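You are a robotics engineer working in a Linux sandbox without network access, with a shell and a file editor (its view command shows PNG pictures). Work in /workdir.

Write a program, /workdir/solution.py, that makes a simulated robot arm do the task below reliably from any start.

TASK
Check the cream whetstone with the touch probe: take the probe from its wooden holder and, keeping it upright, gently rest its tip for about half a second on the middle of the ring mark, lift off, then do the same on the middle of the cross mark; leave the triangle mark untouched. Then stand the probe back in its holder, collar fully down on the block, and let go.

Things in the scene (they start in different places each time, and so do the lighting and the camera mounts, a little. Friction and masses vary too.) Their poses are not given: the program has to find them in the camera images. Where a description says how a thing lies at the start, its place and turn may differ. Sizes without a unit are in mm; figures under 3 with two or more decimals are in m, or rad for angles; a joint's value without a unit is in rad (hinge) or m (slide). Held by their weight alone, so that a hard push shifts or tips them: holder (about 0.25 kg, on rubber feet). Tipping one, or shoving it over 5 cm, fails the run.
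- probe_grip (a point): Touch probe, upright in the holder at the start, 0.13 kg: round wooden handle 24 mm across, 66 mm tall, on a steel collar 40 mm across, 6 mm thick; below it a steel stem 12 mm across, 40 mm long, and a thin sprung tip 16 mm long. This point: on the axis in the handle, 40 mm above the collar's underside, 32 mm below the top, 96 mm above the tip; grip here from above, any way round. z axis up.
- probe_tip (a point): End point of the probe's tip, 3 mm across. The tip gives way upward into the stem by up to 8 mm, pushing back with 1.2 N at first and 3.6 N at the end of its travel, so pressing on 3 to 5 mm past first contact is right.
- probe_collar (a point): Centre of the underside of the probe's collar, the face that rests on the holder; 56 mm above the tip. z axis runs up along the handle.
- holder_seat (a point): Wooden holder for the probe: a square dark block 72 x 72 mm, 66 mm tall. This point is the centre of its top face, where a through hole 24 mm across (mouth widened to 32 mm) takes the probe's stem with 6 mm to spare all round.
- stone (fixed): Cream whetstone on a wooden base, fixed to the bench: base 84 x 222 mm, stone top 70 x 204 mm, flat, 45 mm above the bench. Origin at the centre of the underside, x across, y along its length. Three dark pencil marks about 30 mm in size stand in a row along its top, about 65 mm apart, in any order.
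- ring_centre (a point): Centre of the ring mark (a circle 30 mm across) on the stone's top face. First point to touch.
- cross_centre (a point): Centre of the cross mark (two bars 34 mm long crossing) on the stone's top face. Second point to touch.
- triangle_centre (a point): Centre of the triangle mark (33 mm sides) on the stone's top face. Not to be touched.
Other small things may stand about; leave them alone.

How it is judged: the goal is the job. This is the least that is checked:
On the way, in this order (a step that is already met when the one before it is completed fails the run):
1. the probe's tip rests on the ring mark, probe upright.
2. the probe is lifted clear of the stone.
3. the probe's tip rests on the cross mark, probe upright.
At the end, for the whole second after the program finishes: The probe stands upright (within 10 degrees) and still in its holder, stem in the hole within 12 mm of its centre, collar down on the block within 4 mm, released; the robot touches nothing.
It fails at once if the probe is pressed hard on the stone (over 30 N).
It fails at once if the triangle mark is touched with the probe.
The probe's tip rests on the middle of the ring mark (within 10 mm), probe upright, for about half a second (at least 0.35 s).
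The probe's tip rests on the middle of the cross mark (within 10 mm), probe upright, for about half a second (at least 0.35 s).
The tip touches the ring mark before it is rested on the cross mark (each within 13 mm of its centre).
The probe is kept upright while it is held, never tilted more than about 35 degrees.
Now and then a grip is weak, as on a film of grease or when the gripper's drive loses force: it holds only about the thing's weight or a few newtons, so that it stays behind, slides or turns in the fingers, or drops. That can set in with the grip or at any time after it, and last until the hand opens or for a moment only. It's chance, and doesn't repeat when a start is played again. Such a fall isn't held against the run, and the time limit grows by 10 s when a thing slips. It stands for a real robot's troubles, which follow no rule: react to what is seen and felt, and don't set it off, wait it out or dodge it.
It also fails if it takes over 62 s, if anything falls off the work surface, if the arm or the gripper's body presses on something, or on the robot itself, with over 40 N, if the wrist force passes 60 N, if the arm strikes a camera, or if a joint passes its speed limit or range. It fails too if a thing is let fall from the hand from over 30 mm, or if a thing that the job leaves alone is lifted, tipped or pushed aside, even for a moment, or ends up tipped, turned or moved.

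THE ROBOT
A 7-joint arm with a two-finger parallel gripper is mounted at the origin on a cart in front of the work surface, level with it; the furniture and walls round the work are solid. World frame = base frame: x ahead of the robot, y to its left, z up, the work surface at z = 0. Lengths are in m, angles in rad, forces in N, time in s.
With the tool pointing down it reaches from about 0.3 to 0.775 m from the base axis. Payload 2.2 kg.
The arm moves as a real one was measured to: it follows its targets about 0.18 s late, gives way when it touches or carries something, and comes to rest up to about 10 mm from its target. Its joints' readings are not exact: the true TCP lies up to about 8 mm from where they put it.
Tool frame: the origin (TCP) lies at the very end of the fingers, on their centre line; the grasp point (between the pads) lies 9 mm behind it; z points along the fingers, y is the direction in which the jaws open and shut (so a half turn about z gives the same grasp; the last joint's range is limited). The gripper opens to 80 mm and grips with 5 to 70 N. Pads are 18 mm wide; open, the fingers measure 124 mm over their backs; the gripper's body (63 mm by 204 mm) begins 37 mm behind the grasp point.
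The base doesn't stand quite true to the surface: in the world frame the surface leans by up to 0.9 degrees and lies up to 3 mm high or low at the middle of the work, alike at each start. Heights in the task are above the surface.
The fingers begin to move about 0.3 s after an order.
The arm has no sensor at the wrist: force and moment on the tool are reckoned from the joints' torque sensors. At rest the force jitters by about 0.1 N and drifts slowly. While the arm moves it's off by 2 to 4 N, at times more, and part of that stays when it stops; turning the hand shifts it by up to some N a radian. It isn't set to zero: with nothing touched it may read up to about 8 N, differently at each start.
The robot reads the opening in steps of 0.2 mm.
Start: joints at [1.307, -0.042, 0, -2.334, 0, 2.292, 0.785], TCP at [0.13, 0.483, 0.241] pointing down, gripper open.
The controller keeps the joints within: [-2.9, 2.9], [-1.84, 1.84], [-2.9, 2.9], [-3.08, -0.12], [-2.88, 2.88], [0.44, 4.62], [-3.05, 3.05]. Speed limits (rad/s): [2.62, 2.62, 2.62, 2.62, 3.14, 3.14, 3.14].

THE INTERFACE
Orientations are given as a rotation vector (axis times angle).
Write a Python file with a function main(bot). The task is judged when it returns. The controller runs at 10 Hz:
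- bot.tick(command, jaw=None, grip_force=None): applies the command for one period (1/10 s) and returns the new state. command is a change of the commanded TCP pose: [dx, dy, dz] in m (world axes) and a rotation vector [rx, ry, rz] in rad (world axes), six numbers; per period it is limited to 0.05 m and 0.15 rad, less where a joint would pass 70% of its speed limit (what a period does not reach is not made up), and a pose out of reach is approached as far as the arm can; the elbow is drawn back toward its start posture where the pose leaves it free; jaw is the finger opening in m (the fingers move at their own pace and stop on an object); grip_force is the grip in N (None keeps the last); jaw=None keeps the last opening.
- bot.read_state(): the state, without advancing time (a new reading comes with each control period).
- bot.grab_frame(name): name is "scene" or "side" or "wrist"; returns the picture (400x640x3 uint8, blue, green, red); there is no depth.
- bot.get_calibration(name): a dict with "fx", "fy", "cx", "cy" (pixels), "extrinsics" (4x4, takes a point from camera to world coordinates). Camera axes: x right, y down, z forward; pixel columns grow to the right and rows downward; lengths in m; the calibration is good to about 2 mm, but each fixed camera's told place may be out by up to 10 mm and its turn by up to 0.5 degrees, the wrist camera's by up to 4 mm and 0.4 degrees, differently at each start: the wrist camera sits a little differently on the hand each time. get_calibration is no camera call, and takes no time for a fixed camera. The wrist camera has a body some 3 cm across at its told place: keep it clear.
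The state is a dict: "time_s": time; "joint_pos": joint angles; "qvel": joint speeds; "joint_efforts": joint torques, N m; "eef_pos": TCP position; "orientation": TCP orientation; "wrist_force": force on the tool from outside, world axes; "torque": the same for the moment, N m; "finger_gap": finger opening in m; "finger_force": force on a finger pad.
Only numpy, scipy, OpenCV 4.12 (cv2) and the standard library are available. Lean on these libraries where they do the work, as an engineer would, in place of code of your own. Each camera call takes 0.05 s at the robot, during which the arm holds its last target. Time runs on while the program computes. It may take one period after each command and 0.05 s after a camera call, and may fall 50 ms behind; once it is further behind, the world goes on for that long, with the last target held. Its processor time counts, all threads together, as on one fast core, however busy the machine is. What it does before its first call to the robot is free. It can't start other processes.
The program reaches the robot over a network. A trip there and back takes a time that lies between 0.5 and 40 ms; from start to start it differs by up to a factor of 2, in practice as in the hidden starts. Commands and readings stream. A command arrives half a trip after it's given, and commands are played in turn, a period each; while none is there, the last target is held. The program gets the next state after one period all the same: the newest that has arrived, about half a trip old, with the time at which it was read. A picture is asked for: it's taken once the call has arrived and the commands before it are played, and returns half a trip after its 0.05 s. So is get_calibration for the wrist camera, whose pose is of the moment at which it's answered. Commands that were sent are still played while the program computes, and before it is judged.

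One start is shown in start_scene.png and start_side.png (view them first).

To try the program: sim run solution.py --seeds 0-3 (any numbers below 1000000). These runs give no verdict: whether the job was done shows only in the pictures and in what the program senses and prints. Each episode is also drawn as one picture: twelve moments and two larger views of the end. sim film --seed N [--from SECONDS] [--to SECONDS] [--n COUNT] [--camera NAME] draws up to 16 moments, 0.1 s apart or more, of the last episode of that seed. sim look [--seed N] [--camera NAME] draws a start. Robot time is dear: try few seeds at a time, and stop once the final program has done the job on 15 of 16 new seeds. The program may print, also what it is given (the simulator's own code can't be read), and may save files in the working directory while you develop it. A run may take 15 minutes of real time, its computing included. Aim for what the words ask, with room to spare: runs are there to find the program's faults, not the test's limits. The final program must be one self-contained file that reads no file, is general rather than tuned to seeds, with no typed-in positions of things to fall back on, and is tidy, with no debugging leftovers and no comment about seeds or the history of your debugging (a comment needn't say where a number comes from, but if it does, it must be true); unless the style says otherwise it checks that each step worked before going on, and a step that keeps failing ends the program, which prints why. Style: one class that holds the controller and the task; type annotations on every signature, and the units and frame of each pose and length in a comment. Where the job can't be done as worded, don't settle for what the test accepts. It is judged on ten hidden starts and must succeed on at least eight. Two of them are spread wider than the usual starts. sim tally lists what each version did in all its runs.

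View /workdir/start_scene.png

View /workdir/start_side.png

```bash
cd /workdir; ls -la; sim --help; sim run --help; sim look --help; sim film --help; nproc; python3 --version
```

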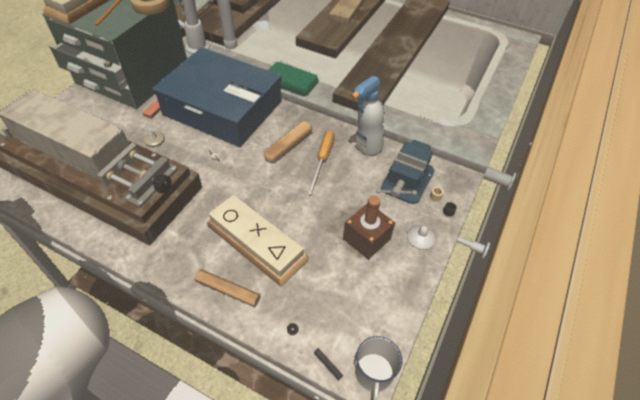

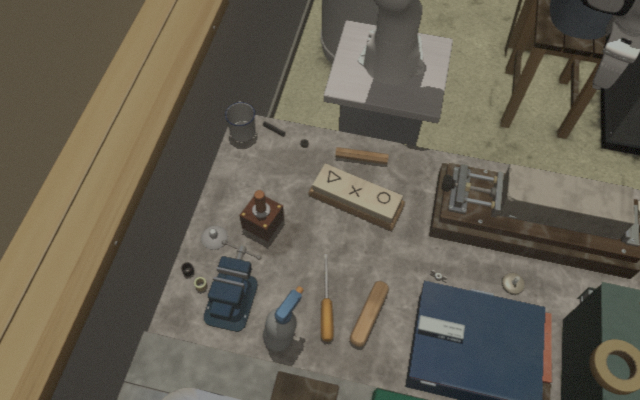

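```text
total 784
drwxr-xr-x  3 agent agent   4096 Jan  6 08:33 .
drwxr-xr-x 23 root  root    4096 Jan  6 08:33 ..
drwxr-xr-x  2 agent agent   4096 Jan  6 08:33 pics
-rw-r--r--  1 agent agent 400743 Jan  1  1970 start_scene.png
-rw-r--r--  1 agent agent 387788 Jan  1  1970 start_side.png
usage: sim [-h] {run,look,film,tally} ...

positional arguments:
  {run,look,film,tally}

options:
  -h, --help            show this help message and exit
usage: sim run [-h] [--seeds SEEDS] [--film] program

positional arguments:
  program

options:
  -h, --help     show this help message and exit
  --seeds SEEDS
  --film
usage: sim look [-h] [--seed SEED] [--camera CAMERA]

options:
  -h, --help       show this help message and exit
  --seed SEED
  --camera CAMERA
usage: sim film [-h] [--seed SEED] [--from START] [--to STOP] [--n N]
                [--camera CAMERA]

options:
  -h, --help       show this help message and exit
  --seed SEED
  --from START
  --to STOP
  --n N
  --camera CAMERA
4
Python 3.13.15
```

```bash
cd /workdir; for s in 0 1 2 3; do sim look --seed $s; done; sim look --seed 0 --camera wrist; ls -la pics; python3 -c "import cv2,scipy,numpy;print(cv2.__version__,scipy.__version__,numpy.__version__)"; sim tally
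```

```text
picture: /workdir/pics/look_1.png
picture: /workdir/pics/look_2.png
picture: /workdir/pics/look_3.png
picture: /workdir/pics/look_4.png
picture: /workdir/pics/look_5.png
total 1936
drwxr-xr-x 2 agent agent   4096 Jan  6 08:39 .
drwxr-xr-x 3 agent agent   4096 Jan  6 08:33 ..
-rw-r--r-- 1 agent agent 397262 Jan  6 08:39 look_1.png
-rw-r--r-- 1 agent agent 403315 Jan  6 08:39 look_2.png
-rw-r--r-- 1 agent agent 408681 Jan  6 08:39 look_3.png
-rw-r--r-- 1 agent agent 410463 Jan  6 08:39 look_4.png
-rw-r--r-- 1 agent agent 345731 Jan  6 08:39 look_5.png
4.12.0 1.16.1 2.3.5
no runs yet
```

```bash
cd /workdir; python3 -c "
import cv2,numpy as np
I=[cv2.imread(f'pics/look_{i}.png') for i in range(1,6)]
print([i.shape for i in I])
I.append(I[0]*0)
cv2.imwrite('m.png',np.vstack([np.hstack(I[i:i+2]) for i in (0,2,4)]))"
```

View /workdir/m.png

```text
[(400, 640, 3), (400, 640, 3), (400, 640, 3), (400, 640, 3), (400, 640, 3)]
```

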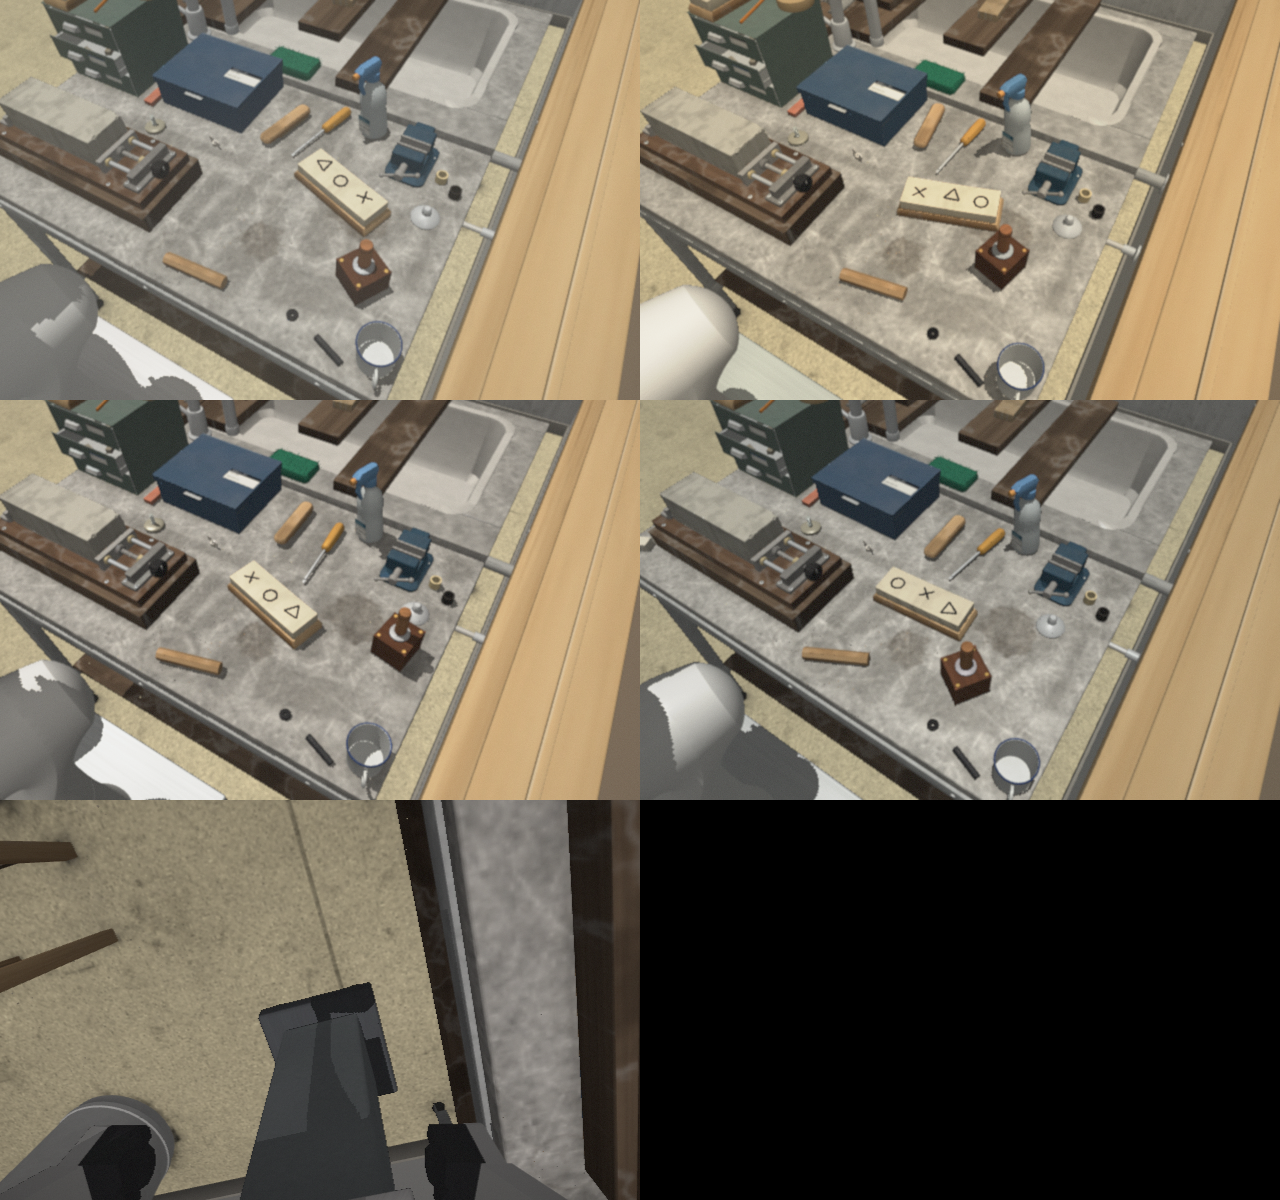

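```bash
cd /workdir; mkdir -p d; cat > p0.py <<'E'
import numpy as np, cv2, pickle, time
np.set_printoptions(precision=4,suppress=True,linewidth=150)
def main(bot):
    s=bot.read_state(); print(s)
    out={}
    for n in ("scene","side","wrist"):
        c=bot.get_calibration(n); print(n,c); out[n]=(bot.grab_frame(n),c)
    out['s']=s
    pickle.dump(out,open(f'd/start_{time.time_ns()}.pkl','wb'))
    print(bot.read_state()['time_s'])
E
sim run p0.py --seeds 0; ls d pics
```

```text
seed 0: ran (1.57 s)
  peaks (forces smoothed over 0.04 s; joint_speed as a share of its limit): {'wrist_N': 0.05, 'joint_speed': 0.0}
  printed:
    {'time_s': 0.0, 'joint_pos': array([ 1.3068, -0.0427,  0.0001, -2.3335, -0.    ,  2.2922,  0.7854]), 'qvel': array([-0.0016, -0.0008, -0.0014, -0.0001,  0.001 ,  0.002 ,  0.0003]), 'joint_efforts': array([  0.961 , -28.3896,   0.9131,  20.9841,   0.7228,   1.7872,  -0.0319]), 'eef_pos': array([0.1305, 0.483 , 0.242 ]), 'orientation': array([-2.4937, -1.9094, -0.0018]), 'wrist_force': array([ 2.183 ,  2.6897, -4.4092]), 'torque': array([ 0.3456, -0.5671, -0.1759]), 'finger_force': 0.0, 'finger_gap': 0.08046500000000001}
    scene {'fx': 468.709011257339, 'fy': 468.709011257339, 'cx': 312.2752940902335, 'cy': 199.177750636079, 'extrinsics': array([[ 0.4782, -0.7036,  0.5256,  0.0318],
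           [-0.8778, -0.3649,  0.3102, -0.3928],
           [-0.0264, -0.6098, -0.7921,  0.814 ],
           [ 0.    ,  0.    ,  0.    ,  1.    ]])}
    side {'fx': 597.9884383629543, 'fy': 597.9884383629543, 'cx': 316.0590439247523, 'cy': 192.6256337290088, 'extrinsics': array([[-0.2132,  0.8427, -0.4943,  1.1645],
           [ 0.977 ,  0.1836, -0.1084,  0.0355],
           [-0.0006, -0.5061, -0.8625,  1.2251],
           [ 0.    ,  0.    ,  0.    ,  1.    ]])}
    wrist {'fx': 385.4139010529172, 'fy': 385.4139010529172, 'cx': 326.2421940615254, 'cy': 198.5473058934496, 'extrinsics': array([[ 0.9653, -0.2445, -0.0919,  0.163 ],
           [-0.2612, -0.9025, -0.3425,  0.5539],
           [ 0.0008,  0.3546, -0.935 ,  0.335 ],
           [ 0.    ,  0.    ,  0.    ,  1.    ]])}
    0.2583
1 run
d:
start_1799224792819381125.pkl

pics:
look_1.png
look_2.png
look_3.png
look_4.png
look_5.png
```

```bash
cd /workdir; cat > rect.py <<'E'
import numpy as np, cv2, pickle, glob
def rect(img,c,z,x0,x1,y0,y1,res):
    K=np.array([[c['fx'],0,c['cx']],[0,c['fy'],c['cy']],[0,0,1]]);T=np.linalg.inv(c['extrinsics'])
    A=np.array([[0,-res,x1],[-res,0,y1],[0,0,z],[0,0,1]])
    return cv2.warpPerspective(img,K@T[:3]@A,(int((y1-y0)/res),int((x1-x0)/res)),flags=cv2.INTER_CUBIC|cv2.WARP_INVERSE_MAP)
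if __name__=='__main__':
    d=pickle.load(open(glob.glob('d/start*')[0],'rb'))
    o=[]
    for n in('scene','side'):
        r=rect(*d[n],0.045,0.2,0.9,-0.5,0.4,0.001)
        for i in range(0,900,100):
            cv2.line(r,(i,0),(i,10),(0,0,255));cv2.putText(r,f'{0.4-i/1000:.1f}',(i,22),0,.4,(0,0,255))
            cv2.line(r,(0,i),(10,i),(0,0,255));cv2.putText(r,f'{0.9-i/1000:.1f}',(12,i),0,.4,(0,0,255))
        o.append(r)
    cv2.imwrite('m.png',np.hstack(o))
E
python3 rect.py
```

View /workdir/m.png

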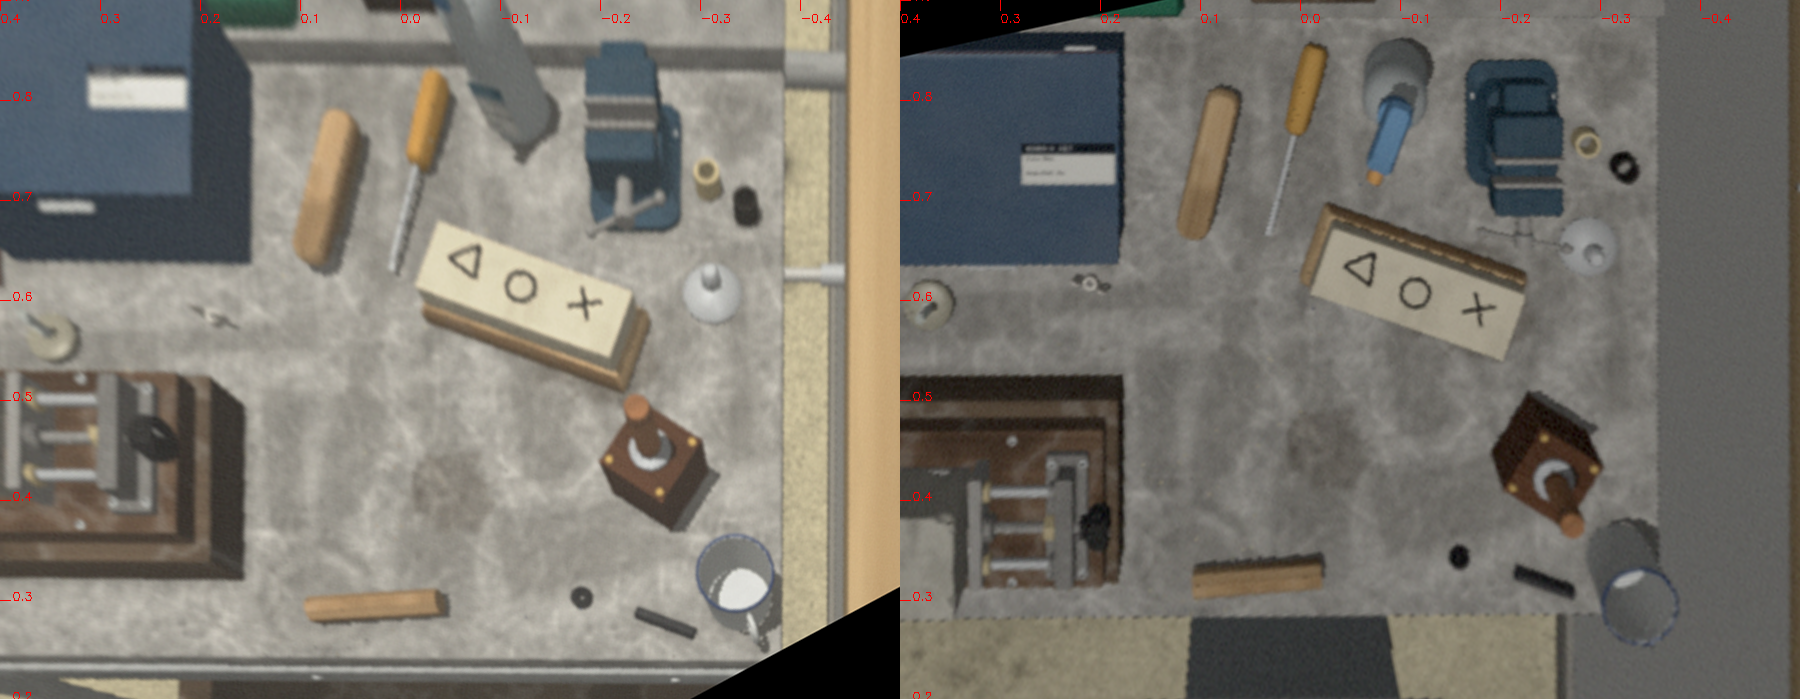

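```bash
cd /workdir; for s in $(seq 4 23); do sim look --seed $s >/dev/null; done; python3 -c "
import cv2,numpy as np
I=[cv2.imread(f'pics/look_{i}.png')[90:390,140:540] for i in range(6,26)]
cv2.imwrite('m.png',np.vstack([np.hstack(I[i:i+5]) for i in range(0,20,5)]))"
```

View /workdir/m.png

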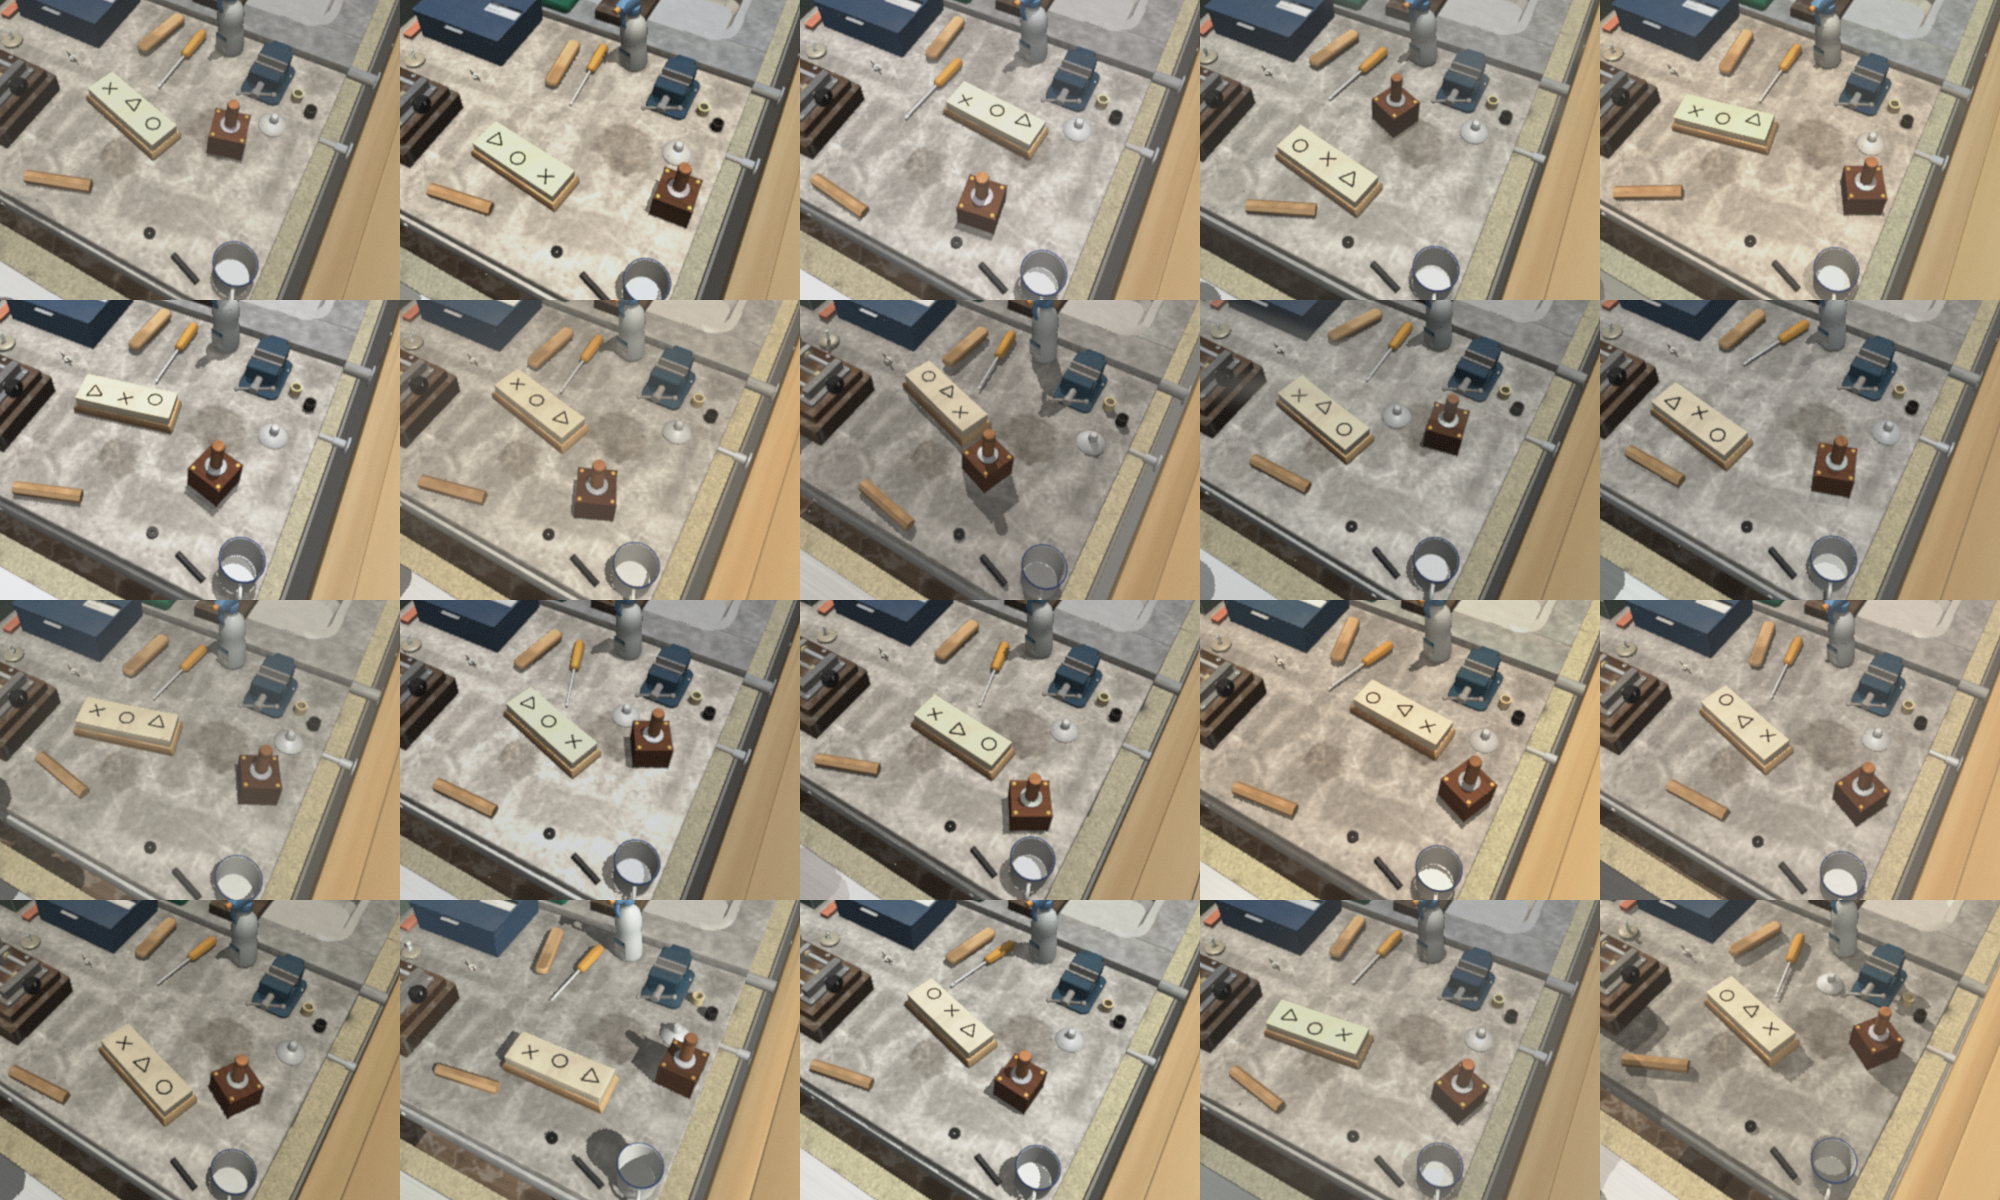

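```bash
cd /workdir; cat > p1.py <<'E'
import numpy as np, cv2, pickle, time
from scipy.spatial.transform import Rotation as Rot
np.set_printoptions(precision=4,suppress=True,linewidth=150)
def down(y): return Rot.from_euler('z',y)*Rot.from_rotvec([np.pi,0,0])
def main(bot):
    s=bot.read_state(); L=[];F=[]
    st={'p':s['eef_pos'].copy(),'R':Rot.from_rotvec(s['orientation'])}
    def tick(p,R,**k):
        s=bot.tick(np.r_[p-st['p'],(R*st['R'].inv()).as_rotvec()],**k); st['p']=p.copy();st['R']=R
        L.append((p.copy(),R.as_rotvec(),s)); return s
    def move(p,y,T,hold=8):
        p=np.array(p);p0=st['p'];R0=st['R'];dr=(down(y)*R0.inv()).as_rotvec();n=int(T*10)
        for i in range(1,n+1):
            u=i/n;u=u*u*(3-2*u);tick(p0+(p-p0)*u,Rot.from_rotvec(dr*u)*R0)
        for i in range(hold): s=tick(p,st['R'])
        if hold: print(round(s['time_s'],2),p,(s['eef_pos']-p)*1e3,np.degrees((Rot.from_rotvec(s['orientation'])*st['R'].inv()).as_rotvec()),s['wrist_force'])
    def snap():
        F.append((bot.grab_frame('wrist'),bot.get_calibration('wrist'),bot.read_state()))
    snap()
    move([0.45,0.25,0.32],0.5,1.8,0)
    move([0.6,-0.11,0.22],0,2);snap()
    move([0.6,-0.11,0.15],0,1);snap()
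    move([0.6,-0.11,0.22],0,1,1)
    move([0.435,-0.255,0.22],0,1.5);snap()
    move([0.435,-0.255,0.16],0,1);snap()
    move([0.435,-0.255,0.16],1,1.5);snap()
    for d in (0.002,0.004,0.006,0.004,0.002,0): move([0.435+d,-0.255+d,0.16+d],1,0.1,6)
    for i in range(15): tick(st['p'],st['R'],jaw=0.024)
    snap()
    for i in range(10): tick(st['p'],st['R'],jaw=0.0)
    snap()
    pickle.dump((L,F),open('d/p1.pkl','wb'))
E
sim run p1.py --seeds 0; python3 -c "
import cv2,numpy as np,pickle
L,F=pickle.load(open('d/p1.pkl','rb'))
I=[f[0] for f in F]
from scipy.spatial.transform import Rotation as Rot
np.set_printoptions(precision=4,suppress=True,linewidth=150)
for im,c,s in F:
    R=Rot.from_rotvec(s['orientation']);E=c['extrinsics'];print(R.inv().apply(E[:3,3]-s['eef_pos']),(R.inv()*Rot.from_matrix(E[:3,:3])).as_rotvec(),s['finger_gap'])
cv2.imwrite('m.png',np.vstack([np.hstack(I[i:i+2]) for i in range(0,8,2)]))"
```

View /workdir/m.png

```text
seed 0: ran (22.82 s)
  peaks (forces smoothed over 0.04 s; joint_speed as a share of its limit): {'wrist_N': 1.1, 'joint_speed': 0.31}
  printed:
    4.7 [ 0.6  -0.11  0.22] [-5.0738  1.9868 -0.4331] [-0.0278  0.1594 -0.706 ] [ 5.0838 -1.6702 -4.9508]
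    6.61 [ 0.6  -0.11  0.15] [1.6341 1.0658 0.8709] [ 0.5407  0.537  -0.187 ] [ 6.5385 -1.5759 -4.9291]
    7.83 [ 0.6  -0.11  0.22] [ 0.4899  1.3535 -5.9572] [ 0.605  -0.5528  0.6129] [ 7.3895 -1.0539 -5.8393]
    10.12 [ 0.435 -0.255  0.22 ] [ 6.9895 -0.2812 -1.6487] [ 0.7432  0.6369 -1.5981] [ 6.5952 -2.8206 -4.6835]
    12.04 [ 0.435 -0.255  0.16 ] [2.2968 1.2825 2.5988] [ 0.2435  0.5337 -1.395 ] [ 5.0042 -2.2668 -5.4306]
    14.46 [ 0.435 -0.255  0.16 ] [3.0762 1.9081 2.5755] [ 0.5391  0.2666 -1.6527] [ 2.5646  2.3544 -4.3136]
    15.27 [ 0.437 -0.253  0.162] [1.7756 1.1213 0.5763] [ 0.5549  0.2579 -1.4907] [ 2.6285  2.0206 -4.3256]
    15.97 [ 0.439 -0.251  0.164] [ 0.5433  0.4625 -1.4209] [ 0.5723  0.2485 -1.3223] [ 2.9611  1.9151 -4.6711]
    16.67 [ 0.441 -0.249  0.166] [-0.6289 -0.0857 -3.4172] [ 0.5881  0.2398 -1.1399] [ 2.5832  1.8151 -4.4337]
    17.37 [ 0.439 -0.251  0.164] [ 1.3754  1.9214 -1.4172] [ 0.5879  0.2399 -1.1384] [ 2.5888  1.7849 -4.5189]
    18.07 [ 0.437 -0.253  0.162] [3.0342 3.3145 0.5867] [ 0.5799  0.2435 -1.2147] [ 2.4607  2.3553 -4.5673]
    18.77 [ 0.435 -0.255  0.16 ] [3.895  3.3049 2.5811] [ 0.5527  0.2555 -1.4657] [ 2.8979  2.0697 -4.5963]
seed 0 drawn, picture: /workdir/pics/film_2_0.png
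1 run
[ 0.077   0.0129 -0.0929] [-0.2861 -0.2849  1.5524] 0.08046500000000001
[ 0.0771  0.0129 -0.0929] [-0.2859 -0.2851  1.5524] 0.08046500000000001
[ 0.077   0.0129 -0.0929] [-0.2861 -0.2849  1.5524] 0.08046500000000001
[ 0.077   0.0129 -0.0929] [-0.2861 -0.2849  1.5524] 0.08046500000000001
[ 0.077   0.0129 -0.0929] [-0.2861 -0.2849  1.5524] 0.08046500000000001
[ 0.077   0.0129 -0.0929] [-0.2861 -0.2849  1.5524] 0.08046500000000001
[ 0.077   0.0129 -0.0929] [-0.2861 -0.2849  1.5524] 0.024035
[ 0.0771  0.0129 -0.0929] [-0.2861 -0.2849  1.5524] 0.000418
```

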